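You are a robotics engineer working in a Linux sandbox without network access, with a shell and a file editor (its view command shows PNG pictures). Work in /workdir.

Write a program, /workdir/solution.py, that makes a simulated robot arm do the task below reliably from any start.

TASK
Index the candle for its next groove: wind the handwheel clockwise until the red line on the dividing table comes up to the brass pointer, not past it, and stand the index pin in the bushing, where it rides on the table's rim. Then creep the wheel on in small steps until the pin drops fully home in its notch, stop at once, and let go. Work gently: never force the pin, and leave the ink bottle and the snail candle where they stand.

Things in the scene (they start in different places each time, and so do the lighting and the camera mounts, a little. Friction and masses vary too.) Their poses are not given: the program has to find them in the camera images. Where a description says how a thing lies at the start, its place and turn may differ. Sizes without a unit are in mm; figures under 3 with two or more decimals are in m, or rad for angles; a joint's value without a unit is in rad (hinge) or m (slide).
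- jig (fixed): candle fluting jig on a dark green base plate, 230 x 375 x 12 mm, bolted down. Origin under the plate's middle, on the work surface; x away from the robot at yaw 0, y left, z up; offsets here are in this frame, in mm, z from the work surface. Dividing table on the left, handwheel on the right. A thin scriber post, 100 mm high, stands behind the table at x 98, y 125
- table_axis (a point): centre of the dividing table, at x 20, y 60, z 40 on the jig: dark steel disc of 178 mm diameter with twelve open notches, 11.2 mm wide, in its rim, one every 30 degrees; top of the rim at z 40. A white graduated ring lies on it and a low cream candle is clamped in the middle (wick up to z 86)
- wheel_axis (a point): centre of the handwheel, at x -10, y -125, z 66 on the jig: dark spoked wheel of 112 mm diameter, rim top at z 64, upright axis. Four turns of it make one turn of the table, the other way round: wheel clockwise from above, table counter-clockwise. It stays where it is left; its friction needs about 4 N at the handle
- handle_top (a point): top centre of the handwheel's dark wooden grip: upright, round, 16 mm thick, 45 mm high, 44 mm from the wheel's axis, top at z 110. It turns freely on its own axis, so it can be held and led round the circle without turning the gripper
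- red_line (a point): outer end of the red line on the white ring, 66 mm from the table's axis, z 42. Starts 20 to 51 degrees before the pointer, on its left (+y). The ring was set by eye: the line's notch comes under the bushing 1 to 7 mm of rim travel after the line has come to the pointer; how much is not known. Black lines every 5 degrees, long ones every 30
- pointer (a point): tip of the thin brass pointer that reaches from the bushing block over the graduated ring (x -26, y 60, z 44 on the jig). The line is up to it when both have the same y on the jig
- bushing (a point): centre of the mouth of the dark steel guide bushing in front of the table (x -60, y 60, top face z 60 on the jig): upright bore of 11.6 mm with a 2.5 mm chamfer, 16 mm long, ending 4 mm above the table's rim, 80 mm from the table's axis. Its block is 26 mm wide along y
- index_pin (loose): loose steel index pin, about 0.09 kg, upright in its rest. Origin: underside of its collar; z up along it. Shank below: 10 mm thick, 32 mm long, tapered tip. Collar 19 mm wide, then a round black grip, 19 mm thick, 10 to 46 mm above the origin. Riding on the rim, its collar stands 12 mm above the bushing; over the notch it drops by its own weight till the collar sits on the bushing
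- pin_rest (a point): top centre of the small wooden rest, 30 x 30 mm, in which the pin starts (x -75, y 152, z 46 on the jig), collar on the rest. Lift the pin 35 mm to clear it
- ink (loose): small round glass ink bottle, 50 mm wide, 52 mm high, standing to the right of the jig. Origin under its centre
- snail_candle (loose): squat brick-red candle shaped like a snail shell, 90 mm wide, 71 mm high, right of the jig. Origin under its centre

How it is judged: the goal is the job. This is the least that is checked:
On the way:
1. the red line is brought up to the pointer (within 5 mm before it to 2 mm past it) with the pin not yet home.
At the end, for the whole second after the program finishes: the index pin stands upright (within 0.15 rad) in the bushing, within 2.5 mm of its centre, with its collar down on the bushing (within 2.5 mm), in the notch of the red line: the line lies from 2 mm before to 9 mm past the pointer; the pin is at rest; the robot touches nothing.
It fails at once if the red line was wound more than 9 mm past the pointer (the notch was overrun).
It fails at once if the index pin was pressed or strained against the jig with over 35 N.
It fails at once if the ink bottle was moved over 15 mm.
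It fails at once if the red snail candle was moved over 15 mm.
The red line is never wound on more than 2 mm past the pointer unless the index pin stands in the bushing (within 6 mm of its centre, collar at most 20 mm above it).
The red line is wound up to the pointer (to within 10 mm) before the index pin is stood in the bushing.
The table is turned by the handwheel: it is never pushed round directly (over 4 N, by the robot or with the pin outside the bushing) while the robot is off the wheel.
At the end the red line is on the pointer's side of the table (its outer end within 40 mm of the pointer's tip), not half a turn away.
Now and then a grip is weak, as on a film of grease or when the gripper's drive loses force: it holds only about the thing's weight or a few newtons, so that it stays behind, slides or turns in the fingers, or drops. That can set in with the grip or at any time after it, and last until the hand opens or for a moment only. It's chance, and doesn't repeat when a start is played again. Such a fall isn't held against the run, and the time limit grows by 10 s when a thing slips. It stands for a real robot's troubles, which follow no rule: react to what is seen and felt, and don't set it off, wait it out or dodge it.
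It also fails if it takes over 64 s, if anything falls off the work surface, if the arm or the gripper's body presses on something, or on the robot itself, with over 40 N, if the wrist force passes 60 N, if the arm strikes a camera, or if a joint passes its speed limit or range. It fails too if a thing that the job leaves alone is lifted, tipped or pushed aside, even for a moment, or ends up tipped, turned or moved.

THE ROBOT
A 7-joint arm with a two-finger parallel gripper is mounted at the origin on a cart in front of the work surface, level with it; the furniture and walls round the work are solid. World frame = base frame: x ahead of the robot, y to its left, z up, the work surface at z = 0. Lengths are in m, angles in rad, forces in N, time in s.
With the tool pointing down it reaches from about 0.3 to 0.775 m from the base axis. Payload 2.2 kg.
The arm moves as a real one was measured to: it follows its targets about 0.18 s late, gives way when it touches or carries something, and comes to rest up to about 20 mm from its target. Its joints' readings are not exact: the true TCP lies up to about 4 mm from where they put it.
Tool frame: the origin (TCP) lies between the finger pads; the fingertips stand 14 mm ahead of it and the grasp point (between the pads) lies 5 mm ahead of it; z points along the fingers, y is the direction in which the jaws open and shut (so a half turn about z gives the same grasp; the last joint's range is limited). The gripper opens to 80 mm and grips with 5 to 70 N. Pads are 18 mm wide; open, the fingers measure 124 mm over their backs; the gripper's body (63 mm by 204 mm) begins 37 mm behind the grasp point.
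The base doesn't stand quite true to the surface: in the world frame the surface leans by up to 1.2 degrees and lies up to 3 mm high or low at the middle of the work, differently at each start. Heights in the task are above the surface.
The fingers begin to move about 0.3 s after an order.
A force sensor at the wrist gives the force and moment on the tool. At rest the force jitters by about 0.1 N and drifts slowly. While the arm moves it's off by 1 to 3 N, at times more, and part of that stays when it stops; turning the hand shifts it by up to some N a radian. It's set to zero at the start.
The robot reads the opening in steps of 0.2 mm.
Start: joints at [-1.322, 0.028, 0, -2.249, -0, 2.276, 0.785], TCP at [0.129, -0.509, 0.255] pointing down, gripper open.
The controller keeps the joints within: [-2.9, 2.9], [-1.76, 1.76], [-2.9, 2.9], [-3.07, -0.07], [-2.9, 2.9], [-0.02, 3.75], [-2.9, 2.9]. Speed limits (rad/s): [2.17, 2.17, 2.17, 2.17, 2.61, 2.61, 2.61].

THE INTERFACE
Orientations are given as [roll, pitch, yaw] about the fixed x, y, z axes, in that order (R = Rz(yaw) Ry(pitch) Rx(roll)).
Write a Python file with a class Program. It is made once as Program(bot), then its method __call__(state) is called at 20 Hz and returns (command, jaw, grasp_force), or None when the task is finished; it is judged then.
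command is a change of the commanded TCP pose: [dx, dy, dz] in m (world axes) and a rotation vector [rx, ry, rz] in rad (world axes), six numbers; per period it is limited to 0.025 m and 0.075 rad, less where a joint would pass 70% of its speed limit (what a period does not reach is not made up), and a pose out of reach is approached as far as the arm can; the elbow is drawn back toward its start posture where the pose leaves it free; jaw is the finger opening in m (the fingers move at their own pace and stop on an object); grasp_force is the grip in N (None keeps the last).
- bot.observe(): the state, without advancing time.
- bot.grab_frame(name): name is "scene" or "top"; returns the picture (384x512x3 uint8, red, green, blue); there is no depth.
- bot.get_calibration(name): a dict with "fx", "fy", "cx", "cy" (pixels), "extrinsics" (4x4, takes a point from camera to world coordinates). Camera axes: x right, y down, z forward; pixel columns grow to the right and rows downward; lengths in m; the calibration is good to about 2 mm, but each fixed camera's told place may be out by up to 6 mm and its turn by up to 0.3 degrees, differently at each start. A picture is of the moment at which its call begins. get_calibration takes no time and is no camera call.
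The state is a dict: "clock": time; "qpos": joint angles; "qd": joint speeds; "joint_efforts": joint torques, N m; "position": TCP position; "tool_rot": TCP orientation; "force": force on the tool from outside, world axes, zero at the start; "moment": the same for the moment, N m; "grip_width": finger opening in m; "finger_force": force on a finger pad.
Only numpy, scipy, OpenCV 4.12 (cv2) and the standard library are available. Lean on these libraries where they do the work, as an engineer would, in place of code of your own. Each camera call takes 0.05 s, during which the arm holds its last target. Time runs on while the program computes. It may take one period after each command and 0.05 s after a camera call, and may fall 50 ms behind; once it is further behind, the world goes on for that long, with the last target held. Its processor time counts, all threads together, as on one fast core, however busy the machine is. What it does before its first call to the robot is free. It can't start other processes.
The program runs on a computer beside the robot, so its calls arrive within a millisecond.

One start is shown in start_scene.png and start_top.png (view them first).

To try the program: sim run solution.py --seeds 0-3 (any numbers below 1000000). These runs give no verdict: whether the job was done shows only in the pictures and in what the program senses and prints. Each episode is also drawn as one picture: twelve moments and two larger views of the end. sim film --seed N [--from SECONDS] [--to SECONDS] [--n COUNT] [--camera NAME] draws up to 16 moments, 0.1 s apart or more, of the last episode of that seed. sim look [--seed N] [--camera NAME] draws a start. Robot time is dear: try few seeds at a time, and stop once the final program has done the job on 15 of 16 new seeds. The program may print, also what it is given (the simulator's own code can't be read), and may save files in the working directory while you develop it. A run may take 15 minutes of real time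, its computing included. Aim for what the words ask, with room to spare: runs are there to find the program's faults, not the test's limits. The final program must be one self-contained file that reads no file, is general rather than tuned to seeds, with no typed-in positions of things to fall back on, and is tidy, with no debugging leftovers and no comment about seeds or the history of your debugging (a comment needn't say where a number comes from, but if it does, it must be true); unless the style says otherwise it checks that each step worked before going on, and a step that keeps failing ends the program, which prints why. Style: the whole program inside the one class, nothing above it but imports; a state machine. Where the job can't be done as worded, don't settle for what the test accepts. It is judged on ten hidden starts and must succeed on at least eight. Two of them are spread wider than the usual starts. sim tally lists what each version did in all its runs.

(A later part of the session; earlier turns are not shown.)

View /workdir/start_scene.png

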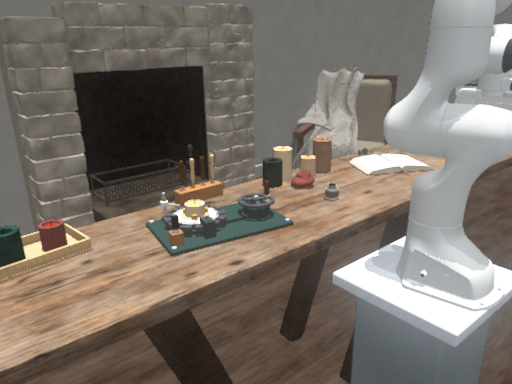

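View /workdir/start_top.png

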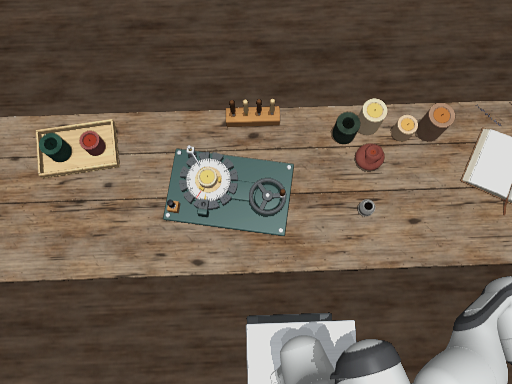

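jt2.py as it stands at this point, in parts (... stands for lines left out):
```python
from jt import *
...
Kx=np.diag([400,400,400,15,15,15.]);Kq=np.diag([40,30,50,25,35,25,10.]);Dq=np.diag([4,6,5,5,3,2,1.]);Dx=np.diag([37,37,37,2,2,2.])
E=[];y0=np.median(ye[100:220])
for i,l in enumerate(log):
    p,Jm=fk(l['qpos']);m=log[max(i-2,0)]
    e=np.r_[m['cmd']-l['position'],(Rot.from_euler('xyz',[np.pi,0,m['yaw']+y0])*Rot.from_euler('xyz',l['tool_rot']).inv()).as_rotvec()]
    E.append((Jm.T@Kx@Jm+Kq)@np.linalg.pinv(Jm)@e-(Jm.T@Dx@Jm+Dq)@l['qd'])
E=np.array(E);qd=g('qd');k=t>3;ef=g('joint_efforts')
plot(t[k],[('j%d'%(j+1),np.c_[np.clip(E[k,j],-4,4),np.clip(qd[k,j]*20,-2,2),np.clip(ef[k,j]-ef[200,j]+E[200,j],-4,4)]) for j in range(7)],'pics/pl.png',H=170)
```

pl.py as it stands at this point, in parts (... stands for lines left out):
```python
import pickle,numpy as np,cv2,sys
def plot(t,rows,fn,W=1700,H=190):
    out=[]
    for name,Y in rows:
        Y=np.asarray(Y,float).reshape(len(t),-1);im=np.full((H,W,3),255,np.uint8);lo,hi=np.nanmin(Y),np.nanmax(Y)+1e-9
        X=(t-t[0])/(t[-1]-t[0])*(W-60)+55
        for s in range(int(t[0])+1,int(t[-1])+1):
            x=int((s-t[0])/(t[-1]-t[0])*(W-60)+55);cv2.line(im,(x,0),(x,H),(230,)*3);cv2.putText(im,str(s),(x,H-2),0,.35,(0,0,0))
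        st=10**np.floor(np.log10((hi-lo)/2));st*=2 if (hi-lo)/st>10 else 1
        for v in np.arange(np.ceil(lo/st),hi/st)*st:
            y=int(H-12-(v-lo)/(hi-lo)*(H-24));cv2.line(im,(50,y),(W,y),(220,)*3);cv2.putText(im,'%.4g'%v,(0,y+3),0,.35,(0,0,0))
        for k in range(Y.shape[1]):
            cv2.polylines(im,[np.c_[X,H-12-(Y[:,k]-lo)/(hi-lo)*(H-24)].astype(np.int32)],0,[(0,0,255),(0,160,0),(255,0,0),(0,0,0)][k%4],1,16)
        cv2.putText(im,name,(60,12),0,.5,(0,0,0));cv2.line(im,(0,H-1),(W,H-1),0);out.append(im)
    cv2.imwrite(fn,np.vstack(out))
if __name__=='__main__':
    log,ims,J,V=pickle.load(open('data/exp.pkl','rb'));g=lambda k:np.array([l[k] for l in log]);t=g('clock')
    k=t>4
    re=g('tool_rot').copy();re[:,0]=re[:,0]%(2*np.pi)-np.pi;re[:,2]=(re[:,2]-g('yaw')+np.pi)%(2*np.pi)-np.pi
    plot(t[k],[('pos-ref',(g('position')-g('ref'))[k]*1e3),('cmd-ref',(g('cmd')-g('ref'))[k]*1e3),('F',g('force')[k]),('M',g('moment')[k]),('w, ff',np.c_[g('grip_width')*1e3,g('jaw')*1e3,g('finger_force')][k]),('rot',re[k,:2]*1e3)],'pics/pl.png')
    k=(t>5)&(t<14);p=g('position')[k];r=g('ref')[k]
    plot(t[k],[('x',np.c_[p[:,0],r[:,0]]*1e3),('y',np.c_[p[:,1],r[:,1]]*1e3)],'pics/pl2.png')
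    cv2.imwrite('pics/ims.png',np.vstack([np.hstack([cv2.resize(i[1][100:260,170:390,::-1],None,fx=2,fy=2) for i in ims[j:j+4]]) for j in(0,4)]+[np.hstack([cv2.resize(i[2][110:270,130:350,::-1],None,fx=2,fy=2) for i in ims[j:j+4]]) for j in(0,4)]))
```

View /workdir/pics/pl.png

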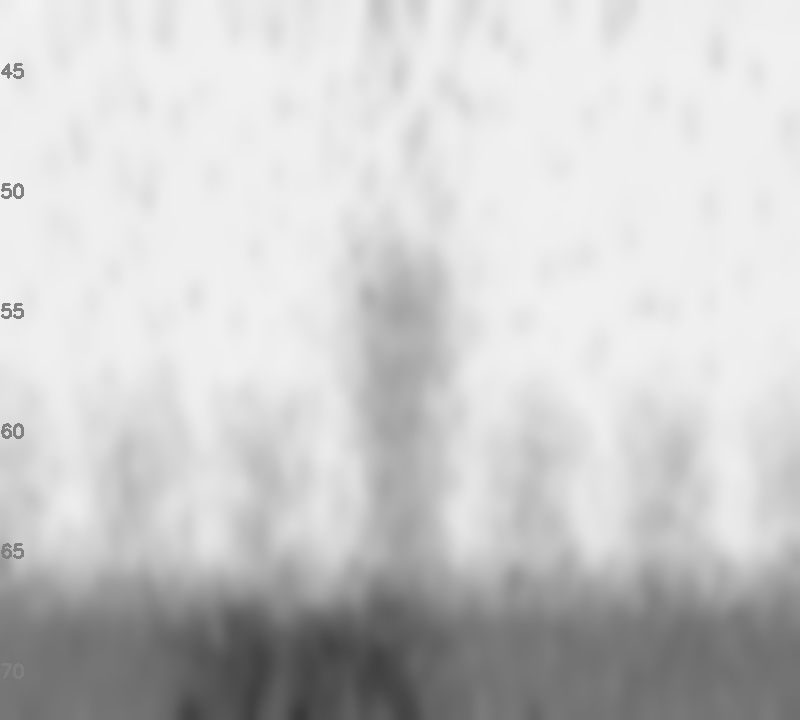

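```bash
cd /workdir; cat > solution.py <<'E'
import cv2
import numpy as np
from scipy import ndimage
from scipy.optimize import least_squares
from scipy.spatial.transform import Rotation


class Program:
    """Indexes the candle fluting jig.

    A state machine: each state is a generator method that yields once per control period and
    returns the name of the next state. Unless noted, positions are in the jig's frame, in m.
    `wheel` is the handle's angle about the wheel's axis (it falls as the wheel is wound) and
    `line` is the red line's angle past the pointer.
    """

    PERIOD = 0.05

    # The jig
    PLATE = (0.230, 0.375)
    TABLE = np.array([0.020, 0.060, 0.042])
    WHEEL = np.array([-0.010, -0.125, 0.061])
    REST = np.array([-0.075, 0.152, 0.046])
    BUSHING = np.array([-0.060, 0.060, 0.060])
    # The four corner bolts and the wheel's hub cap, as measured in camera pictures
    MARKS = np.array([[100, 168, 16.5], [-100, 168, 16.5], [-100, -178, 16.5],
                      [100, -178, 16.5], [-10, -125, 72]]) * 1e-3
    CRANK = 0.044
    GEAR = 4
    LINE_RADIUS = 0.066
    HANDLE_WIDTH = 0.016
    PIN_WIDTH = 0.019
    RIDE = 0.012

    # The plan
    OPEN = 0.050
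    TRAVEL_Z = 0.145
    HANDLE_Z = 0.094
    PIN_HOLD = 0.024
    LINE_GOAL = -0.0013 / LINE_RADIUS
    LINE_WINDOW = (-0.0030 / LINE_RADIUS, 0.0002 / LINE_RADIUS)
    LINE_LIMIT = 0.0070 / LINE_RADIUS
    CREEP_STEP = 0.001 / CRANK
    WHEEL_DRAG = 0.005  # how far the arm's target must lead to overcome the wheel's friction

    def __init__(self, bot):
        self.bot = bot
        self.name = "survey"
        self.step = self.survey()
        self.visits = {}
        self.jig = None
        self.jaw, self.grip = self.OPEN, 20.0
        self.shift = np.zeros(2)  # where the arm finds the jig, less where the cameras put it
        self.shift_cov = np.eye(2) * 0.004 ** 2
        self.pin_stands = False

    def __call__(self, state):
        self.state = state
        if self.jig is not None:
            self.sense()
        while True:
            try:
                next(self.step)
                return self.servo(), self.jaw, self.grip
            except StopIteration as stop:
                if stop.value is None:
                    return None
                self.enter(stop.value)

    def enter(self, name):
        self.visits[name] = self.visits.get(name, 0) + 1
        self.name = name
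        self.step = getattr(self, name)()

    # ------------------------------------------------------------------ states

    def survey(self):
        self.cal = {name: self.bot.get_calibration(name) for name in ("top", "scene")}
        frames = {name: self.bot.grab_frame(name) for name in self.cal}
        self.locate_jig(frames)
        self.line = self.read_ring(frames["top"], self.find_red_line(frames["top"]))
        self.wheel = self.read_spokes(frames["top"], self.find_handle(frames["top"]))
        self.wheel_zero = self.wheel + self.GEAR * self.line
        self.start_servo()
        yield
        return "feel_handle"

    def feel_handle(self):
        """Pinch the handle along the spoke, which can't turn the wheel, to learn where it is."""
        yaw = self.reachable_yaw(self.wheel + np.pi / 2)
        yield from self.reach(self.handle_at(self.wheel), yaw)
        yield from self.close(10.0)
        self.learn_shift(self.handle_at(self.wheel), 0.001)
        yield from self.let_go()
        return "take_handle"

    def take_handle(self):
        yield from self.reach(self.handle_at(self.wheel), self.wheel_yaw(self.wheel))
        yield from self.close(25.0)
        self.locate_wheel()
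        return "creep" if self.pin_stands else "wind"

    def wind(self):
        yield from self.turn_wheel(self.wheel_for(self.LINE_GOAL - 0.03))
        self.locate_wheel()
        yield from self.turn_wheel(self.wheel_for(self.LINE_GOAL))
        self.locate_wheel()
        yield from self.let_go()
        return "take_pin"

    def take_pin(self):
        yield from self.reach(self.on_jig(self.REST + [0, 0, self.PIN_HOLD]), 0.0)
        self.wheel = self.read_spokes(self.bot.grab_frame("top"), self.wheel)
        self.bot.grab_frame("scene")
        yield from self.close(40.0)
        self.hold = self.here - self.REST
        self.bot.grab_frame("scene")
        return "carry_pin"

    def carry_pin(self):
        clear = self.BUSHING[2] + 0.032 + 0.010
        self.free_axes(np.eye(3))
        yield from self.move(np.r_[self.REST[:2], clear] + self.hold, speed=0.08)
        self.bot.grab_frame("scene")
        yield from self.move(np.r_[self.BUSHING[:2], clear] + self.hold, speed=0.12)
        yield from self.settle(0.001)
        self.bot.grab_frame("scene")
        return "insert_pin"

    def insert_pin(self):
        rest_force = self.force.copy()
        while self.here[2] - self.hold[2] > self.BUSHING[2] + self.RIDE + 0.001:
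            self.goal[2] -= 0.018 * self.PERIOD
            if self.here[2] - self.hold[2] < self.BUSHING[2] + 0.026:
                self.free_axes(np.diag([0, 0, 1.0]))
            if self.force[2] - rest_force[2] > 7:
                break
            yield
        self.bot.grab_frame("scene")
        yield from self.let_go()
        self.bot.grab_frame("scene")
        self.pin_stands = True
        return "take_handle"

    def creep(self):
        angle = self.wheel
        self.lead_handle(angle, 1.0)
        while angle > self.wheel_for(self.LINE_LIMIT):
            angle -= self.CREEP_STEP
            self.lead_handle(angle, 1.0)
            yield from self.wait(0.25)
            if self.pin_height(self.BUSHING) < 0.003:
                break
        yield from self.let_go()
        return "finish"

    def finish(self):
        yield from self.move(np.r_[self.goal[:2], self.TRAVEL_Z])
        yield from self.wait(0.3)
        self.pin_height(self.BUSHING)
        self.bot.grab_frame("top")

    # ------------------------------------------------------------------ the wheel

    def wheel_for(self, line):
        return self.wheel_zero - self.GEAR * line

    def line_for(self, wheel):
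        return (self.wheel_zero - wheel) / self.GEAR

    def on_jig(self, point):
        """Where the arm has to go for a point of the jig."""
        return point + np.r_[self.shift, 0]

    def handle_at(self, wheel):
        return self.on_jig(np.r_[self.WHEEL[:2] + self.CRANK * self.unit(wheel)[:2], self.HANDLE_Z])

    def felt_wheel(self):
        """The wheel's angle, from the hand that holds the handle."""
        x, y, _ = self.here - self.on_jig(self.WHEEL)
        return self.wheel + self.wrap(np.arctan2(y, x) - self.wheel)

    def locate_wheel(self):
        """With the handle held: read the wheel's angle off the ring if it is in view."""
        self.wheel = self.felt_wheel()
        line = self.read_ring(self.bot.grab_frame("top"), self.line_for(self.wheel))
        if line is not None:
            self.learn_shift(self.handle_at(self.wheel_for(line)), 0.001)
            self.wheel = self.felt_wheel()

    def learn_shift(self, expected, sigma):
        """Kalman update from a thing centred between the jaws."""
        axis = self.unit(self.here_yaw + np.pi / 2)[:2]
        gain = self.shift_cov @ axis / (axis @ self.shift_cov @ axis + sigma ** 2)
        self.shift = self.shift + gain * (axis @ (self.here - expected)[:2])
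        self.shift_cov += np.eye(2) * 0.0005 ** 2 - np.outer(gain, axis @ self.shift_cov)

    def wheel_yaw(self, wheel):
        """Jaws along the handle's path, so that a finger pushes it round."""
        end = self.wheel_for(0.0)
        end_yaw = (end + np.pi / 2 - 0.5) % np.pi - np.pi / 2 + 0.5
        return self.reachable_yaw(end_yaw + wheel - end)

    def reachable_yaw(self, yaw):
        x, y = (self.jig @ np.r_[self.WHEEL, 1])[:2]
        middle = np.arctan2(y, x) + np.pi / 4 - np.arctan2(self.jig[1, 0], self.jig[0, 0])
        return np.clip(yaw, middle - 2.55, middle + 2.55)

    def lead_handle(self, wheel, drive):
        along = self.unit(wheel - np.pi / 2)
        self.goal = np.r_[self.handle_at(wheel)[:2], self.goal[2]]
        self.yaw = self.wheel_yaw(wheel)
        self.lead = drive * self.WHEEL_DRAG * along
        self.free_axes(np.outer(along, along))

    def turn_wheel(self, target):
        start, sense = self.wheel, np.sign(self.wheel - target)
        for part in self.ramp(0.5 + abs(target - start) / 0.85):
            self.lead_handle(start + part * (target - start), sense)
            yield
            self.wheel = self.felt_wheel()
        for _ in range(30):
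            if sense * (self.wheel - target) < 0.012:
                break
            yield
            self.wheel = self.felt_wheel()
        self.lead = 0.5 * self.lead
        self.free_axes(np.zeros((3, 3)))
        yield from self.wait(0.2)

    # ------------------------------------------------------------------ motion

    def sense(self):
        turn = Rotation.from_matrix(self.jig[:3, :3]).inv()
        self.here_rot = turn * Rotation.from_euler("xyz", self.state["tool_rot"])
        self.here_yaw = self.here_rot.as_euler("xyz")[2]
        self.here = (turn.apply(self.state["position"] - self.jig[:3, 3])
                     + self.here_rot.apply([0, 0, 0.005]))
        self.force = turn.apply(self.state["force"])
        self.width = self.state["grip_width"]

    def start_servo(self):
        self.sense()
        self.goal, self.yaw = self.here.copy(), self.here_yaw
        self.sent, self.sent_rot = self.here.copy(), self.here_rot
        self.bias, self.slack_bias, self.rot_bias, self.lead = np.zeros((4, 3))
        self.free = np.eye(3)
        self.restart_lag()

    def restart_lag(self):
        self.due = np.r_[self.goal, self.yaw]
        self.recent = [self.due.copy()] * 2

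    def free_axes(self, projection):
        """Servo only along these axes; along the others the hand goes with what it holds."""
        self.free = projection

    def servo(self):
        """PI loop about the goal as delayed by the arm's lag; it works off sag and stiction."""
        self.recent.append(np.r_[self.goal, self.yaw])
        self.due += 0.45 * (self.recent.pop(0) - self.due)
        error = self.free @ (self.due[:3] - self.here)
        self.bias += 0.2 * self.limit(error, 0.003)
        self.bias -= 0.15 * (np.eye(3) - self.free) @ (self.bias - self.slack_bias)
        self.bias = self.limit(self.bias, 0.025)
        twist = (self.down(self.due[3]) * self.here_rot.inv()).as_rotvec()
        self.rot_bias = np.clip(self.rot_bias + 0.08 * np.clip(twist, -0.015, 0.015), -0.04, 0.04)

        target = self.goal + self.bias + self.lead + 0.5 * self.limit(error, 0.01)
        target_rot = Rotation.from_rotvec(self.rot_bias) * self.down(self.yaw)
        move = self.limit(target - self.sent, 0.024)
        turn = self.limit((target_rot * self.sent_rot.inv()).as_rotvec(), 0.074)
        self.sent += move
        self.sent_rot = Rotation.from_rotvec(turn) * self.sent_rot
        return np.r_[self.jig[:3, :3] @ move, self.jig[:3, :3] @ turn]

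    def ramp(self, seconds):
        """Fractions from 0 to 1, one per period, easing in and out."""
        count = max(2, round(seconds / self.PERIOD))
        rise = np.minimum(np.arange(count), np.arange(count)[::-1]) + 0.5
        speed = np.minimum(rise, 10)
        return np.cumsum(speed) / speed.sum()

    def move(self, goal, yaw=None, speed=0.25):
        start, start_yaw = self.goal.copy(), self.yaw
        yaw = start_yaw if yaw is None else yaw
        seconds = max(np.linalg.norm(goal - start) / speed, abs(yaw - start_yaw) / 1.3)
        for part in self.ramp(seconds + min(0.5, 0.2 + seconds)):
            self.goal = start + part * (goal - start)
            self.yaw = start_yaw + part * (yaw - start_yaw)
            yield

    def wait(self, seconds):
        for _ in range(round(seconds / self.PERIOD)):
            yield

    def settle(self, tolerance, seconds=1.5):
        steady = 0
        for _ in range(round(seconds / self.PERIOD)):
            error = np.abs(self.goal - self.here) * [1, 1, 0.5]
            steady = steady + 1 if np.linalg.norm(error) < tolerance else 0
            if steady >= 3:
                return
            yield

    def reach(self, goal, yaw):
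        """Bring the open jaws down round an upright thing."""
        if np.linalg.norm((goal - self.here)[:2]) > 0.012:
            if self.goal[2] < self.TRAVEL_Z:
                yield from self.move(np.r_[self.goal[:2], self.TRAVEL_Z], speed=0.15)
            yield from self.move(np.r_[goal[:2], self.TRAVEL_Z], yaw)
        yield from self.move(goal, yaw, speed=0.08)
        yield from self.settle(0.0015)

    def close(self, grip):
        """Shut the jaws and let the arm give way to them."""
        self.jaw, self.grip = 0.0, grip
        self.slack_bias = self.bias.copy()
        self.free_axes(np.zeros((3, 3)))
        yield from self.wait(0.5)
        widths = []
        while len(widths) < 4 or np.ptp(widths[-4:]) > 0.0003 and len(widths) < 30:
            widths.append(self.width)
            yield
        self.goal = self.here.copy()
        self.restart_lag()

    def let_go(self):
        self.jaw = self.OPEN
        self.goal, self.lead = self.here.copy(), np.zeros(3)
        self.free_axes(np.zeros((3, 3)))
        for _ in range(30):
            if self.width > self.OPEN - 0.008:
                break
            yield
        self.restart_lag()
        self.free_axes(np.eye(3))

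    # ------------------------------------------------------------------ vision

    def project(self, camera, points, view=None):
        cal = self.cal[camera]
        view = self.views[camera] if view is None else view
        p = points @ view[:3, :3].T + view[:3, 3]
        return p[..., :2] / p[..., 2:] * [cal["fx"], cal["fy"]] + [cal["cx"], cal["cy"]]

    def onto_plane(self, pixels, z, pose):
        """Where pixels of the top camera, which stands at `pose`, meet the height z."""
        cal = self.cal["top"]
        rays = np.c_[(pixels - [cal["cx"], cal["cy"]]) / [cal["fx"], cal["fy"]], np.ones(len(pixels))]
        rays = rays @ pose[:3, :3].T
        return pose[:3, 3] + rays * (z - pose[2, 3]) / rays[:, 2:]

    def sample(self, camera, image, points):
        uv = self.project(camera, points)
        return ndimage.map_coordinates(image, [uv[..., 1], uv[..., 0]], order=1)

    def annulus(self, frame, centre, inner, outer):
        """Radius, angle and value of the top camera's pixels in a level ring."""
        grid = np.mgrid[-30:31, -30:31].reshape(2, -1).T + self.project("top", centre).astype(int)
        x, y, _ = (self.onto_plane(grid, centre[2], np.linalg.inv(self.views["top"])) - centre).T
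        radius = np.hypot(x, y)
        keep = (radius > inner) & (radius < outer)
        return radius[keep], np.arctan2(y, x)[keep], frame[grid[keep, 1], grid[keep, 0]].astype(float)

    def find_plate(self, frame):
        """Rough world x, y and yaw of the green plate."""
        r, g, b = cv2.split(cv2.GaussianBlur(frame, (3, 3), 0).astype(np.int16))
        green = cv2.morphologyEx(((g - r > 6) & (g - b > -6)).astype(np.uint8), cv2.MORPH_CLOSE, np.ones((3, 3)))
        best, plate = 0.06, None
        for contour in cv2.findContours(green, cv2.RETR_EXTERNAL, cv2.CHAIN_APPROX_SIMPLE)[0]:
            outline = self.onto_plane(contour[:, 0], 0.012, self.cal["top"]["extrinsics"])
            (x, y), (depth, width), angle = cv2.minAreaRect(outline[:, :2].astype(np.float32))
            if depth > width:
                depth, width, angle = width, depth, angle + 90
            misfit = abs(depth - self.PLATE[0]) + abs(width - self.PLATE[1])
            if misfit < best:
                best, plate = misfit, (x, y, self.wrap(np.radians(angle), np.pi))
        return plate

    def find_marks(self, frame, expected, reach):
        """Centres of the bright spots near the expected pixels; NaN where there is none."""
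        grey = frame.min(axis=2).astype(np.float32)
        spots = cv2.GaussianBlur(cv2.morphologyEx(grey, cv2.MORPH_TOPHAT, np.ones((7, 7))), (0, 0), 1.2)
        trials = expected + np.mgrid[-reach:reach + 1, -reach:reach + 1].reshape(2, -1).T[:, None]
        scores = np.sqrt(ndimage.map_coordinates(spots, [trials[..., 1], trials[..., 0]], order=1)).sum(axis=1)
        marks = trials[np.argmax(scores)]
        for mark in marks:
            for _ in range(3):
                grid = np.mgrid[-4:5, -4:5].reshape(2, -1).T + np.round(mark).astype(int)
                values = ndimage.map_coordinates(grey, grid.T[::-1], order=0)
                values -= np.median(values)
                distance = np.linalg.norm(grid - mark, axis=1)
                peak = max(values[distance < 2.5].max(), 1)
                weights = np.clip(values / peak - 0.3, 0, 0.5) * (distance < 3.6) + 1e-9
                mark[:] = np.average(grid, axis=0, weights=weights)
            if peak < 40:
                mark[:] = np.nan
        return marks

    def locate_jig(self, frames):
        """Fit the jig's pose and both cameras' mounting errors to the marks."""
        x, y, yaw = self.find_plate(frames["top"])
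        guess = np.r_[x, y, 0, 0, 0, yaw, np.zeros(12)]
        spread = np.r_[1, 1, 0.0025, 0.012, 0.012, 1, np.tile([0.003] * 3 + [0.0025] * 3, 2)]

        def poses(values):
            jig, *errors = (self.pose(part) for part in values.reshape(3, 6))
            return jig, {name: np.linalg.inv(cal["extrinsics"] @ error) @ jig
                         for (name, cal), error in zip(self.cal.items(), errors)}

        views = poses(guess)[1]
        seen = {name: self.find_marks(frames[name], self.project(name, self.MARKS, views[name]), reach)
                for name, reach in (("top", 5), ("scene", 9))}
        seen["scene"][3] = np.nan  # this bolt lies behind the wheel

        def residuals(values):
            misses = [self.project(name, self.MARKS, view) - seen[name] for name, view in poses(values)[1].items()]
            return np.r_[np.nan_to_num(np.ravel(misses)) / 0.12, (values - guess) / spread]

        fit = least_squares(residuals, guess, x_scale=0.003, loss="soft_l1", f_scale=2)
        self.jig, self.views = poses(fit.x)

    def find_red_line(self, frame):
        radius, angle, colour = self.annulus(frame, self.TABLE, 0.046, 0.064)
        r, g, b = colour.T
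        red = np.clip(r - g - np.abs(g - b) - 10, 0, None)
        trials = np.radians(np.arange(-80, 5, 0.25))
        scores = np.exp(-0.5 * (radius * self.wrap(angle - np.pi - trials[:, None]) / 0.002) ** 2) @ red
        return trials[np.argmax(scores)] if scores.max() > 60 else None

    def read_ring(self, frame, near):
        """The line's angle from the ring's graduation, or None if too little of it is in view."""
        green = frame[..., 1].astype(np.float32)
        paper = cv2.morphologyEx(green, cv2.MORPH_CLOSE, np.ones((3, 3)))
        radius, angle, dark = self.annulus(1 - green / (paper + 1), self.TABLE, 0.050, 0.0645)
        clear = np.abs(self.wrap(angle - np.pi)) > 0.2  # of the pointer
        radius, angle, dark = radius[clear], angle[clear], np.minimum(dark[clear], 0.5)
        trials = near + np.radians(np.arange(-4, 4, 0.05))

        def ticks(pitch, inner):
            apart = radius * self.wrap(angle - trials[:, None], np.radians(pitch))
            return np.exp(-0.5 * (apart / 0.0011) ** 2) * (radius > inner)

        scores = self.correlate(np.maximum(ticks(30, 0.052), 0.6 * ticks(5, 0.059)), dark)
        self.ring_score = scores.max()
        return trials[np.argmax(scores)] if scores.max() > 0.45 else None

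    def find_handle(self, frame):
        r, g, b = cv2.split(frame.astype(np.float32))
        brown = cv2.GaussianBlur((r - g) / (r + g + b + 30), (0, 0), 1.3)
        trials = np.radians(np.arange(-180, 180, 1.0))
        feet = self.WHEEL + self.CRANK * np.c_[np.cos(trials), np.sin(trials), 0 * trials]
        scores = sum(self.sample("top", brown, feet + [0, 0, z]) for z in (0.02, 0.03, 0.04))
        return trials[np.argmax(scores)]

    def read_spokes(self, frame, near):
        """The wheel's angle from its three spokes, or None if they are not in view."""
        radius, angle, colour = self.annulus(frame, self.WHEEL, 0.020, 0.036)
        steel = (colour[:, 0] - colour[:, 1]) / (colour.sum(axis=1) + 1)
        trials = near + np.radians(np.arange(-30, 30, 0.25))
        apart = radius * np.sin(self.wrap(angle - trials[:, None], 2 * np.pi / 3))
        scores = self.correlate(np.clip((0.0075 - np.abs(apart)) / 0.003, 0, 1), steel)
        self.spoke_score = scores.max()
        return trials[np.argmax(scores)] if scores.max() > 0.7 else None

    def pin_height(self, place):
        """Height of the pin's collar over a place, from the black grip above the bright collar."""
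        grey = self.bot.grab_frame("scene").max(axis=2).astype(np.float32)
        towards = np.linalg.inv(self.views["scene"])[:3, 3] - place
        bearing = np.arctan2(towards[1], towards[0])
        face = np.array([place + 0.0095 * self.unit(bearing + side) for side in (-0.4, 0, 0.4)])
        heights = np.arange(-0.006, 0.070, 0.001)
        profile = self.sample("scene", grey, face + heights[:, None, None] * [0, 0, 1]).mean(axis=1)
        profile = np.log(profile + 10)
        scores = np.array([profile[i + 3:i + 9].mean() - profile[i + 12:i + 24].mean() for i in range(len(heights) - 24)])
        return heights[np.argmax(scores)]

    # ------------------------------------------------------------------ helpers

    @staticmethod
    def correlate(templates, values):
        templates = templates - templates.mean(axis=1, keepdims=True)
        values = values - values.mean()
        return templates @ values / (np.linalg.norm(templates, axis=1) * np.linalg.norm(values) + 1e-12)

    @staticmethod
    def pose(values):
        matrix = np.eye(4)
        matrix[:3, 3] = values[:3]
        matrix[:3, :3] = Rotation.from_euler("XYZ", values[3:]).as_matrix()
        return matrix

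    @staticmethod
    def down(yaw):
        return Rotation.from_euler("xyz", [np.pi, 0, yaw])

    @staticmethod
    def unit(angle):
        return np.array([np.cos(angle), np.sin(angle), 0.0])

    @staticmethod
    def wrap(angle, period=2 * np.pi):
        return (angle + period / 2) % period - period / 2

    @staticmethod
    def limit(vector, size):
        return vector * min(1.0, size / (np.linalg.norm(vector) + 1e-12))
E
cat > wrap.txt <<'E'

import pickle
Base=Program
class Bot:
    def __init__(s,b,o): s.b=b;s.o=o
    def get_calibration(s,n): return s.b.get_calibration(n)
    def observe(s): return s.b.observe()
    def grab_frame(s,n):
        f=s.b.grab_frame(n);s.o.ims.append((s.o.state['clock'],s.o.name,n,f,getattr(s.o,'here',None)));return f
class Program(Base):
    def __init__(s,bot):
        s.ims=[];s.log=[];super().__init__(Bot(bot,s))
        s.id=int(abs(bot.get_calibration('top')['extrinsics'][0,3])*1e6);print('id',s.id)
    def say(s,*a): print('%5.1f'%s.state['clock'],*a)
    def enter(s,n):
        s.say(n,'shift',(s.shift*1e3).round(1),'w %.1f'%(s.state['grip_width']*1e3),'line %.1f'%(s.line_for(s.wheel)*66) if hasattr(s,'wheel_zero') else '');super().enter(n)
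    def read_ring(s,f,near):
        r=super().read_ring(f,near);s.say('   ring %.1f ->'%(near*66),r and round(r*66,1));return r
    def read_spokes(s,f,near):
        r=super().read_spokes(f,near)
        if hasattr(s,'wheel_zero'): s.say('   spokes %.1f ->'%(s.line_for(near)*66),r and round(s.line_for(r)*66,1))
        else: s.say('   jig',(s.jig[:3,3]*1e3).round(0),'yaw %.0f'%np.degrees(np.arctan2(s.jig[1,0],s.jig[0,0])),'handle',r and round(np.degrees(r)))
        return r
    def __call__(s,st):
        try: r=super().__call__(st)
        except Exception:
            import traceback;traceback.print_exc();print(traceback.format_exc());r=None
        if s.jig is not None and hasattr(s,'goal'):
            s.log.append(dict(st,name=s.name,here=s.here.copy(),goal=s.goal.copy(),due=s.due.copy(),bias=s.bias.copy(),sent=s.sent.copy(),F=s.force.copy(),tilt=s.here_rot.apply([0,0,1.])[:2],line=s.line_for(s.wheel)*66,felt=s.line_for(s.felt_wheel())*66))
        if r is None or st['clock']>63.5 and not hasattr(s,'dumped'):
            s.dumped=1;pickle.dump(dict(log=s.log,ims=s.ims,cal=s.cal,jig=s.jig,views=getattr(s,'views',None)),open('data/r%d.pkl'%s.id,'wb'))
        return r
E
cat > go.sh <<'E'
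cat solution.py wrap.txt $2 > dev.py; sim run dev.py --seeds $1
E
cat > pr.py <<'E'
from pl import *
d=pickle.load(open('data/r%s.pkl'%sys.argv[1],'rb'));log=d['log'];g=lambda k:np.array([l[k] for l in log]);t=g('clock')
a,b=(float(sys.argv[2]),float(sys.argv[3])) if len(sys.argv)>2 else (3,99);k=(t>a)&(t<b)
plot(t[k],[('here-due',np.clip((g('here')-g('due')[:,:3])[k]*1e3,-8,8)),('sent-goal',(g('sent')-g('goal'))[k]*1e3),('F',g('F')[k]),('z',g('here')[k,2]*1e3),('w, ff',np.c_[g('grip_width')*1e3,g('finger_force')][k]),('tilt',g('tilt')[k]*1e3),('felt line',np.clip(g('felt')[k],-6,8))],'pics/pl.png',H=170)
from solution import Program
p=Program(None);p.cal=d['cal'];p.views=d['views'];u,v=p.project('scene',np.array([-.065,.1,.085])).astype(int);T=[]
for tt,n,c,f,h in d['ims']:
    if c=='scene' and a-3<=tt<=b:
        im=cv2.resize(f[v-30:v+30,u-35:u+35,::-1],None,fx=4,fy=4,interpolation=cv2.INTER_CUBIC);cv2.putText(im,'%.1f %s'%(tt,n),(2,14),0,.5,(0,255,255));T.append(im)
if len(T)>30:T=T[:16]+T[-14:]
while len(T)%6:T.append(T[0]*0)
cv2.imwrite('pics/ims.png',np.vstack([np.hstack(T[i:i+6]) for i in range(0,len(T),6)]))
E
sh go.sh 0-0; python3 pr.py 213456
```

View /workdir/pics/pl.png

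View /workdir/pics/ims.png

```text
seed 0: ran (39.3 s)
  peaks (forces smoothed over 0.04 s; joint_speed as a share of its limit): {'wrist_N': 12.97, 'joint_speed': 0.48}
  printed:
    id 213456
      0.0    ring -53.0 -> -52.9
      0.0    jig [580. 143.   1.] yaw -14 handle 16
      0.1 feel_handle shift [0. 0.] w 80.6 line -52.9
      7.5 take_handle shift [3.3 1. ] w 46.5 line -52.9
     10.2    ring -52.7 -> -52.6
     10.2 wind shift [3.2 1.2] w 15.9 line -52.6
     14.4    ring -2.6 -> -2.5
     15.4    ring -0.7 -> -0.7
     16.1 take_pin shift [3.3 1.1] w 46.3 line -0.7
     20.1    spokes -0.7 -> -1.3
     21.1 carry_pin shift [3.3 1.1] w 18.2 line -1.3
     25.2 insert_pin shift [3.3 1.1] w 18.2 line -1.3
     27.8 take_handle shift [3.3 1.1] w 43.8 line -1.3
     32.7    ring -1.0 -> -1.3
     32.7 creep shift [3.2 1.4] w 15.9 line -1.1
     37.0 finish shift [3.2 1.4] w 46.3 line -1.1
seed 0 drawn, picture: /workdir/pics/film_21_0.png
1 run
```

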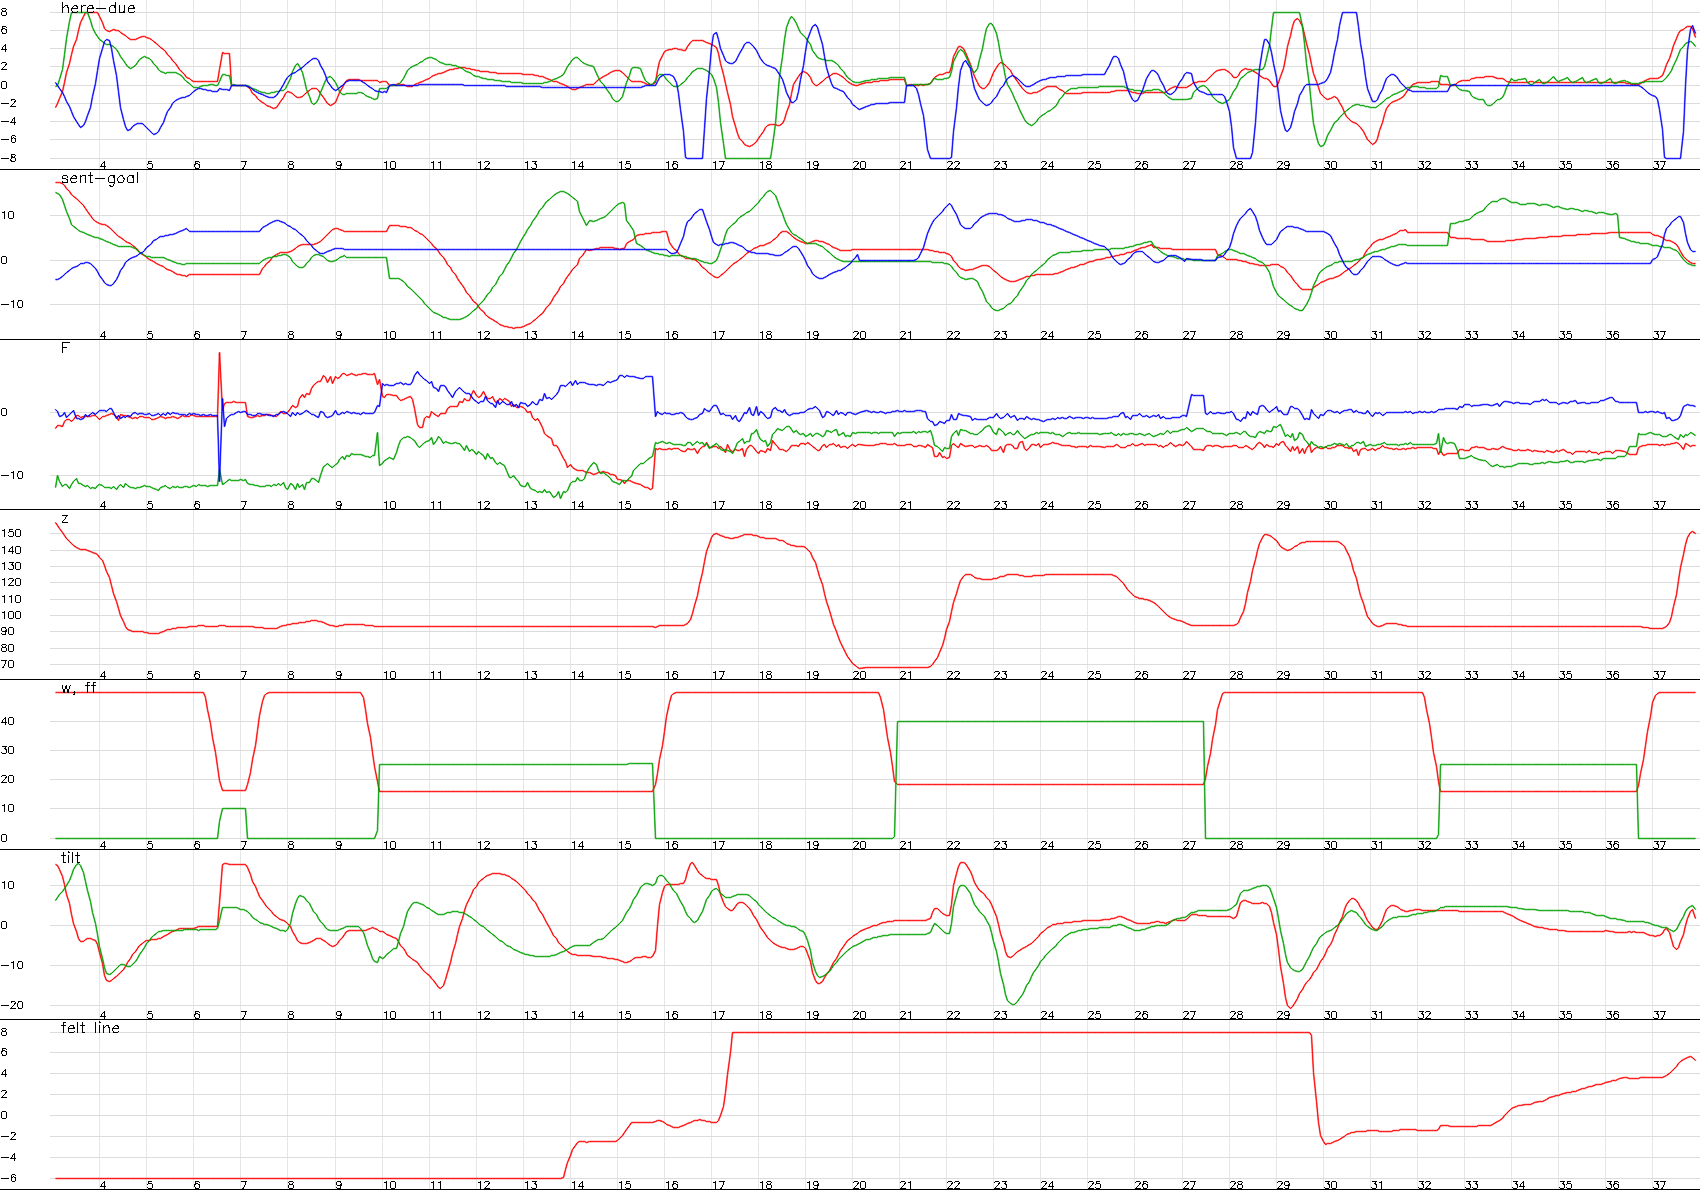

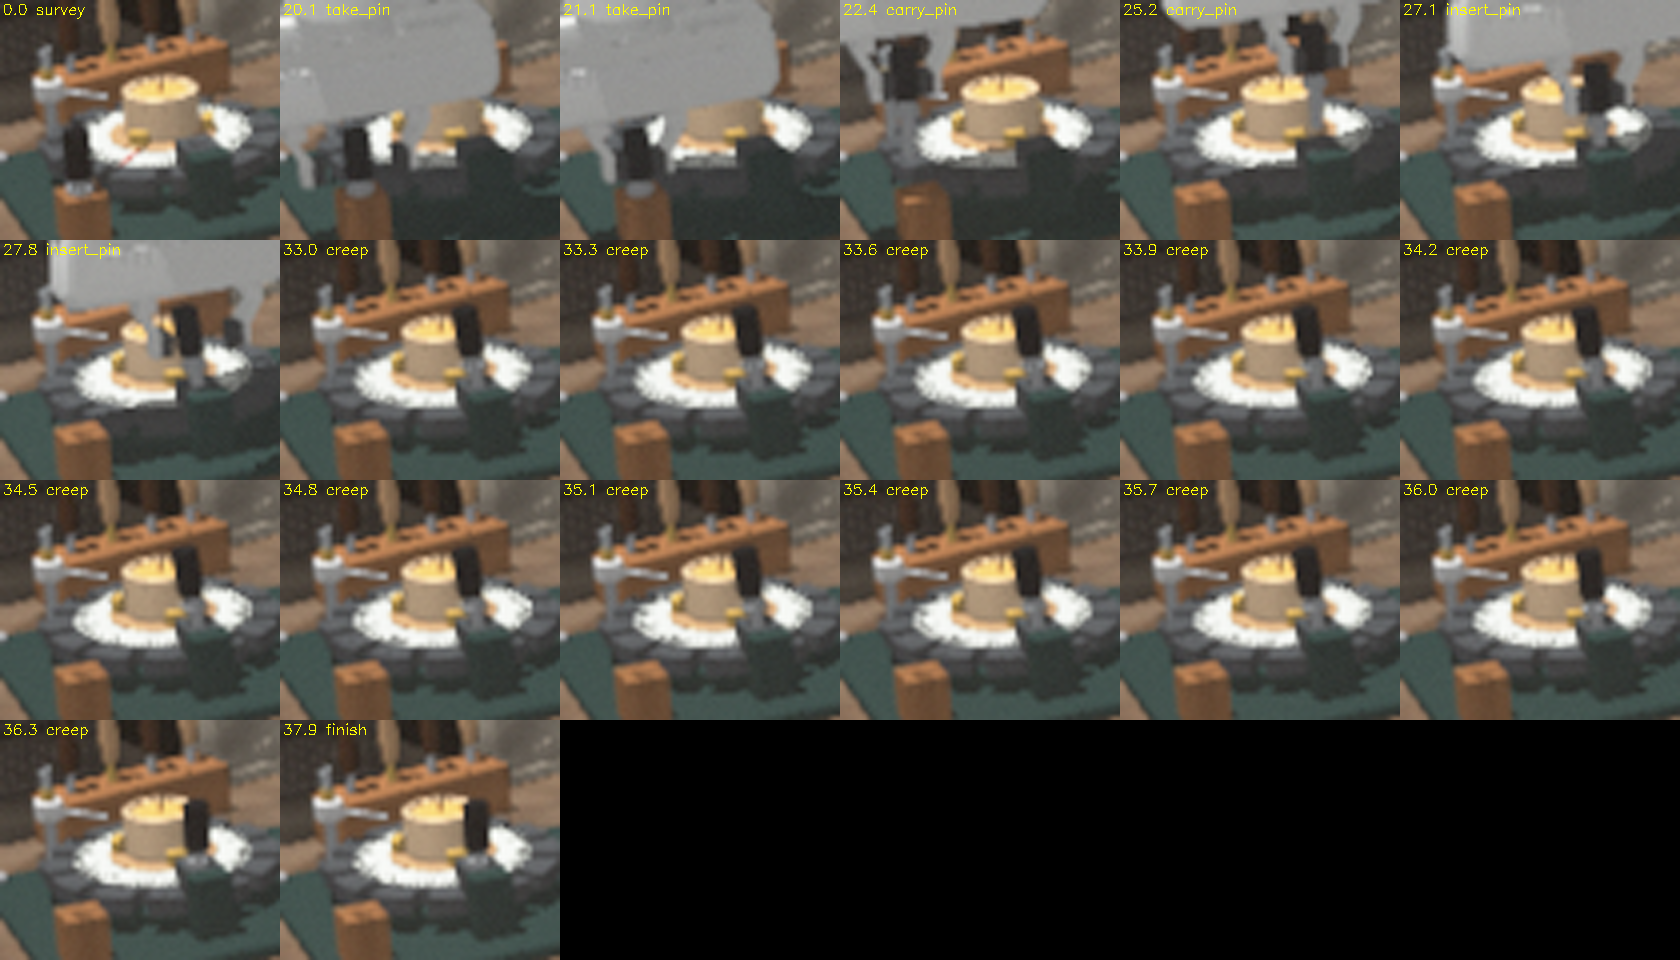

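```bash
cd /workdir; python3 - <<'E'
s=open('solution.py').read()
a=s.index("    def __init__");b=s.index("    # ------------------------------------------------------------------ the wheel")
s=s[:a]+'''    def __init__(self, bot):
        self.bot = bot
        self.name, self.step = "survey", self.survey()
        self.failures = {}
        self.jig = None
        self.jaw, self.grip = self.OPEN, 20.0
        self.shift = np.zeros(2)  # where the arm finds the jig, less where the cameras put it
        self.shift_cov = np.eye(2) * 0.004 ** 2
        self.pin_stands = False
        self.aim = iter(self.AIMS)

    def __call__(self, state):
        self.state = state
        if self.jig is not None:
            self.sense()
        while True:
            try:
                next(self.step)
            except StopIteration as stop:
                if stop.value is None:
                    return None
                self.enter(stop.value)
            else:
                return (np.zeros(6) if self.jig is None else self.servo()), self.jaw, self.grip

    def enter(self, name):
        self.name, self.step = name, getattr(self, name)()

    def retry(self, why, name, tries=4):
        """The state to go on with after a step has failed; None once it has failed too often."""
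        self.failures[why] = self.failures.get(why, 0) + 1
        if self.failures[why] >= tries:
            print(f"Giving up: {why}.")
            return None
        print(f"Trying again: {why}.")
        return name

    # ------------------------------------------------------------------ states

    def survey(self):
        """Find the jig, the red line and the handle while the arm is out of the way."""
        yield
        self.cal = {name: self.bot.get_calibration(name) for name in ("top", "scene")}
        frames = {name: self.bot.grab_frame(name) for name in self.cal}
        if not self.locate_jig(frames):
            return self.retry("the jig was not found", "survey")
        self.start_servo()
        red = self.find_red_line(frames["top"])
        self.wheel = self.read_spokes(frames["top"])
        if red is None or self.wheel is None:
            return self.retry("the red line or the handle was not found", "survey")
        line = self.read_ring(frames["top"], red)
        self.wheel_zero = self.wheel + self.GEAR * (red if line is None else line)
        return "feel_handle"

    def feel_handle(self):
        """Pinch the handle along its spoke, which can't turn the wheel, to learn where it is."""
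        yaw = self.reachable_yaw(self.wheel + np.pi / 2)
        if not (yield from self.reach(self.handle_at(self.wheel), yaw)):
            return self.retry("the way down to the handle is blocked", "feel_handle")
        yield from self.close(10.0)
        touched = self.width > self.HANDLE_WIDTH / 2
        if touched:
            self.learn_shift(self.handle_at(self.wheel), 0.001)
        yield from self.let_go()
        if not touched:
            # It must lie beside the pads: the next grip, crosswise to this one, will tell where.
            print("The first pinch missed the handle.")
        return "take_handle"

    def take_handle(self):
        """Grip the handle so that one finger pushes it round."""
        if not (yield from self.reach(self.handle_at(self.wheel), self.wheel_yaw(self.wheel))):
            return self.retry("the way down to the handle is blocked", "check_wheel")
        yield from self.close(25.0)
        if not self.holds(self.HANDLE_WIDTH):
            yield from self.let_go()
            return self.retry("the jaws missed the handle", "check_wheel")
        self.locate_wheel()
        return "creep" if self.pin_stands else "wind"

    def wind(self):
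        """Wind to a little short of the goal, look at the ring, and wind the rest."""
        for line in (self.LINE_GOAL - 0.035, self.LINE_GOAL):
            if line < self.LINE_GOAL and self.line_for(self.wheel) > line:
                continue
            if not (yield from self.turn_wheel(self.wheel_for(line))):
                return (yield from self.handle_slipped())
            self.locate_wheel()
        yield from self.let_go()
        return "check_wheel"

    def check_wheel(self):
        """Read the wheel's angle from over the pin's rest, where the arm does not hide it."""
        yield from self.travel(self.on_jig(self.REST), 0.0)
        seen = self.read_spokes(self.bot.grab_frame("top"))
        if seen is not None:
            self.wheel += self.wrap(seen - self.wheel)
        if self.pin_stands:
            return "take_handle"
        if not self.LINE_WINDOW[0] < self.line_for(self.wheel) < self.LINE_WINDOW[1]:
            return self.retry("the red line is not at the pointer", "take_handle")
        return "take_pin"

    def take_pin(self):
        if not (yield from self.reach(self.on_jig(self.REST + [0, 0, self.PIN_HOLD]), 0.0)):
            return self.retry("the way down to the pin is blocked", "find_pin")
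        yield from self.close(40.0)
        if not self.holds(self.PIN_WIDTH):
            yield from self.let_go()
            return self.retry("the jaws missed the pin", "find_pin")
        # From the pin's origin to the grasp point. It takes in every error of placing the jig.
        self.hold = self.here - self.REST
        return "lift_pin"

    def lift_pin(self):
        """Draw the pin straight up; if it slides in the jaws, put it back and grip it afresh."""
        self.servo_along(np.eye(3))
        yield from self.move(np.r_[self.REST[:2], self.CARRY_Z] + self.hold, speed=0.08)
        slid = self.pin_slide()
        if slid is not None and slid < 0.005:
            return "carry_pin"
        if self.holds(self.PIN_WIDTH):
            yield from self.lower(self.REST + self.hold + [0, 0, slid or 0.0])
        yield from self.let_go()
        return self.retry("the pin slipped on lifting", "find_pin")

    def carry_pin(self):
        yield from self.move(np.r_[self.BUSHING[:2], self.CARRY_Z] + self.hold, speed=0.14)
        return "insert_pin"

    def insert_pin(self):
        """Lower the pin on to the rim, and let go only when it is seen to stand in the bushing."""
        riding = self.BUSHING + [0, 0, self.RIDE] + next(self.aim)
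        self.hold[2] += self.pin_slide() or 0.0
        yield from self.move(np.r_[riding[:2], self.BUSHING[2] + self.SHANK + 0.006] + self.hold, speed=0.06)
        yield from self.settle(0.0015, 0.8)
        if self.holds(self.PIN_WIDTH):
            yield from self.lower(riding + self.hold)
        if not self.holds(self.PIN_WIDTH):
            yield from self.let_go()
            return self.retry("the pin slipped out of the jaws", "find_pin")
        height = self.pin_height(self.BUSHING)
        if height is None:
            height = self.here[2] - self.hold[2] - self.BUSHING[2]
        if height > self.RIDE + 0.009:
            self.servo_along(np.eye(3))
            yield from self.move(self.here + [0, 0, 0.010], speed=0.06)
            return self.retry("the pin does not enter the bushing", "insert_pin", len(self.AIMS))
        yield from self.let_go()
        return "find_pin"

    def find_pin(self):
        """Back off, and go on according to where the pin is."""
        yield from self.rise()
        height = self.pin_height(self.BUSHING)
        self.pin_stands = height is not None and height < self.RIDE + 0.006
        if self.pin_stands:
            return "finish" if height < self.HOME else "take_handle"
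        height = self.pin_height(self.REST)
        if height is not None and height < 0.006:
            return "take_pin"
        yield from self.travel(self.handle_at(self.wheel), self.yaw)
        return self.retry("the pin is neither in the bushing nor in its rest", "find_pin", 2)

    def creep(self):
        """Step the wheel on, looking at the pin all the while, until it drops."""
        rest_force = self.force.copy()
        target, sense = self.wheel, 1.0
        for tick in range(150):
            height = self.pin_height(self.BUSHING)
            if height is not None and height < self.HOME:
                yield from self.let_go()
                return "finish"
            if not self.holds(self.HANDLE_WIDTH):
                return (yield from self.handle_slipped())
            self.wheel = self.felt_wheel()
            line = self.line_for(self.wheel)
            drag = sense * (rest_force - self.force) @ self.unit(self.wheel - np.pi / 2)
            if drag > self.JAM_FORCE or (line > self.LINE_LIMIT if sense > 0 else line < self.LINE_GOAL):
                # The notch has been passed, or its flank binds the pin: creep the other way.
                target, sense = self.wheel, -sense
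                self.bias = self.slack_bias.copy()
            elif tick % 3 == 0 and sense * (self.wheel - target) < 0.5 * self.CREEP_STEP:
                target -= sense * self.CREEP_STEP
            self.lead_handle(target, sense)
            yield
        yield from self.let_go()
        return self.retry("the pin does not drop", "find_pin", 2)

    def finish(self):
        yield from self.rise()
        yield from self.wait(0.3)
        height = self.pin_height(self.BUSHING)
        if height is None or height > self.HOME:
            return self.retry("the pin is not home", "find_pin")
        print("Done: the pin is home in its notch.")
        return None

'''+s[b:]

s=s.replace('''    PIN_WIDTH = 0.019
    RIDE = 0.012
''','''    PIN_WIDTH = 0.019
    SHANK = 0.032
    RIDE = 0.012  # the collar's height over the bushing while the pin rides on the rim
''').replace('''    PIN_HOLD = 0.024
''','''    PIN_HOLD = 0.024
    CARRY_Z = 0.104
    HOME = 0.003
    JAM_FORCE = 10.0
    AIMS = np.array([[0, 0, 0], [0, 0, 0], [4, 0, 0], [-4, 0, 0], [0, 4, 0], [0, -4, 0]]) * 1e-3
''').replace("WHEEL_DRAG = 0.005","WHEEL_DRAG = 0.007").replace("free_axes","servo_along")

a=s.index("    def lead_handle");b=s.index("    # ------------------------------------------------------------------ motion")
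s=s[:a]+'''    def lead_handle(self, wheel, sense):
        along, across = self.unit(wheel - np.pi / 2), self.unit(wheel)
        self.goal = np.r_[self.handle_at(wheel)[:2], self.goal[2]]
        self.yaw = self.wheel_yaw(wheel)
        self.lead = sense * self.WHEEL_DRAG * along
        self.servo_along(np.outer(along, along) + 0.5 * np.outer(across, across))

    def turn_wheel(self, target):
        """Lead the handle round to the target; False if it slips on the way."""
        start, sense = self.wheel, np.sign(self.wheel - target)
        parts = self.ramp(0.6 + abs(target - start) / 0.85)
        for part in np.r_[parts, np.ones(30)]:
            self.lead_handle(start + part * (target - start), sense)
            yield
            if not self.holds(self.HANDLE_WIDTH):
                return False
            self.wheel = self.felt_wheel()
            if sense * (self.wheel - target) < 0.02:
                break
        self.lead = 0.5 * self.lead
        self.servo_along(np.zeros((3, 3)))
        yield from self.wait(0.2)
        return True

    def handle_slipped(self):
        """Jaws forced open still straddle the handle; jaws that have shut have lost it."""
        lost = self.width < self.HANDLE_WIDTH
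        yield from self.let_go()
        return self.retry("the handle slipped", "check_wheel" if lost else "take_handle")

    # ------------------------------------------------------------------ the pin

    def pin_slide(self):
        """How far the carried pin has slid down in the jaws; None if it is gone or not seen."""
        if not self.holds(self.PIN_WIDTH):
            return None
        self.state = self.bot.observe()
        self.sense()
        height = self.pin_height(self.here - self.hold, -0.030, 0.020)
        return None if height is None else -height

    def lower(self, goal):
        """Lower the pin into a hole, giving way sideways, until it is there or meets something."""
        rest_force = self.force[2]
        self.goal[2] = min(self.goal[2], self.here[2])
        for _ in range(80):
            if self.here[2] < goal[2] + 0.0015 or self.force[2] - rest_force > 7:
                break
            if self.here[2] < goal[2] + 0.016:
                self.servo_along(np.diag([0, 0, 1.0]))
            else:
                self.slack_bias = self.bias.copy()
            self.goal[2] = max(self.goal[2] - 0.02 * self.PERIOD, goal[2])
            yield
        self.goal[2] = self.here[2]
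        self.restart_lag()

'''+s[b:]

a=s.index("    def reach(self");b=s.index("    def close(self")
s=s[:a]+'''    def rise(self):
        if self.goal[2] < self.TRAVEL_Z:
            yield from self.move(np.r_[self.goal[:2], self.TRAVEL_Z], speed=0.15)

    def travel(self, place, yaw):
        """Go to above a place, clear of everything on the jig."""
        yield from self.rise()
        yield from self.move(np.r_[place[:2], self.TRAVEL_Z], yaw)

    def reach(self, goal, yaw):
        """Bring the open jaws down round an upright thing; False if they land on something."""
        if np.linalg.norm((goal - self.goal)[:2]) > 0.012:
            yield from self.travel(goal, yaw)
        rest_force = self.force[2]
        for _ in chain(self.move(goal, yaw, speed=0.07), self.settle(0.0015)):
            if self.force[2] - rest_force > 8:
                self.goal = self.here.copy()
                yield from self.rise()
                return False
            yield
        return True

    def holds(self, width):
        return abs(self.width - width) < 0.003

'''+s[b:]
s=s.replace("import cv2\n","from itertools import chain\n\nimport cv2\n",1)
s=s.replace('''        x, y, yaw = self.find_plate(frames["top"])
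        guess = np.r_[x, y, 0, 0, 0, yaw, np.zeros(12)]''','''        plate = self.find_plate(frames["top"])
        if plate is None:
            return False
        guess = np.r_[plate[:2], 0, 0, 0, plate[2], np.zeros(12)]''').replace('''        self.jig, self.views = poses(fit.x)
''','''        if np.sum(np.abs(fit.fun[:10]) < 4) < 8 or np.isnan(seen["top"]).sum() > 2:
            return False
        self.jig, self.views = poses(fit.x)
        return True
''')
s=s.replace('''    def read_spokes(self, frame, near):
        """The wheel's angle from its three spokes, or None if they are not in view."""''','''    def read_spokes(self, frame):
        """The wheel's angle from its handle and three spokes, or None if they are not in view."""''').replace("trials = near + np.radians(np.arange(-30, 30, 0.25))","trials = self.find_handle(frame) + np.radians(np.arange(-15, 15, 0.25))")
s=s.replace("        self.ring_score = scores.max()\n","").replace("        self.spoke_score = scores.max()\n","")
a=s.index("    def pin_height");b=s.index("    # ------------------------------------------------------------------ helpers")
s=s[:a]+'''    def pin_height(self, place, lowest=-0.005, highest=0.036):
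        """Height of the pin's origin over a place, from the edge between its black grip and its
        bright collar in the scene camera; None if there is no such edge."""
        grey = self.bot.grab_frame("scene").min(axis=2).astype(np.float32)
        towards = np.linalg.inv(self.views["scene"])[:3, 3] - place
        bearing = np.arctan2(towards[1], towards[0])
        face = np.array([place + 0.0095 * self.unit(bearing + side) for side in (-0.4, 0, 0.4)])
        heights = np.arange(lowest, highest + 0.024, 0.001)
        profile = self.sample("scene", grey, face + heights[:, None, None] * [0, 0, 1]).mean(axis=1)
        windows = np.lib.stride_tricks.sliding_window_view(profile, 24)
        collar, grip = windows[:, 3:8].mean(axis=1), windows[:, 12:].mean(axis=1)
        contrast = (collar + 10) / (grip + 10)
        best = np.argmax(contrast)
        self.dbg = (contrast[best], collar[best], grip[best])
        if contrast[best] < 1.8 or grip[best] > 45:
            return None
        edge = np.clip((windows[best, 5:16] - grip[best]) / (collar[best] - grip[best]), 0, 1).sum()
        return heights[best] + 0.001 * (4.5 + edge - 10)

'''+s[b:]
open('solution.py','w').write(s)
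w=open('wrap.txt').read()
w=w.replace("def read_spokes(s,f,near):\n        r=super().read_spokes(f,near)","def read_spokes(s,f):\n        r=super().read_spokes(f)").replace("s.line_for(near)*66),r and round(s.line_for(r)*66,1)","s.line_for(s.wheel)*66),r and round(s.line_for(s.wheel+s.wrap(r-s.wheel))*66,1)")
w=w.replace("    def __call__","""    def pin_height(s,place,*a):
        r=super().pin_height(place,*a);s.ims[-1]+=(place.copy(),a)
        if s.name=='creep':
            s.cr=getattr(s,'cr',[])+['%.1f:%s'%(s.line_for(s.wheel)*66,r and round(r*1e3))]
        else: s.say('   pin',r and round(r*1e3,1))
        return r
    def __call__""").replace("    def enter(s,n):\n","    def enter(s,n):\n        if getattr(s,'cr',0): s.say('   ',*s.cr[::3],s.cr[-1]);s.cr=[]\n").replace("if s.jig is not None and hasattr(s,'goal')","if hasattr(s,'wheel_zero')")
open('wrap.txt','w').write(w)
E
sed -i 's/for tt,n,c,f,h in/for tt,n,c,f,h,*_ in/' pr.py
cat > ev.py <<'E'
import pickle,glob,numpy as np,sys
from solution import Program
class B:
    def grab_frame(s,n):return s.f
for fn in sys.argv[1:]:
    d=pickle.load(open(fn,'rb'));b=B();p=Program(b);p.cal=d['cal'];p.views=d['views'];print(fn);last=None
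    for i,(t,n,c,f,h,*x) in enumerate(d['ims']):
        if c!='scene' or n=='creep' and last==n and i%8 and d['ims'][i+1][1]=='creep':continue
        b.f=f;o=[];last=n
        for pl,a in [(p.REST,()),(p.BUSHING,())]+([x] if x and x[1] else []):
            r=p.pin_height(pl,*a);o.append('%6s %4.1f %3d %3d'%(r and round(r*1e3,1),*p.dbg))
        print('%5.1f %-11s'%(t,n),' | '.join(o))
E
python3 ev.py data/r213456.pkl
```

```text
data/r213456.pkl
  0.0 survey         1.8  2.7 118  36 |   None  1.5 122  76
 20.1 take_pin       2.4  2.3 105  40 |   None  1.0 142 146
 21.1 take_pin       2.1  2.3 108  42 |   None  1.0 140 146
 22.4 carry_pin     None  1.3 148 112 |   None  1.4 122  84
 25.2 carry_pin     None  1.5 149  97 |   None  1.3 115  84
 27.1 insert_pin    None  1.5 148  96 |   15.3  2.2 108  43
 27.8 insert_pin    None  1.5 149  96 |   None  1.9 108  51
 33.0 creep         None  1.6 156  96 |   None  2.3 117  46
 33.9 creep         None  1.6 159  94 |   None  2.0 105  48
 36.3 creep         None  1.5 149  95 |    1.3  2.7 124  39
 37.9 finish        None  1.5 154  96 |    1.3  2.8 125  39
```

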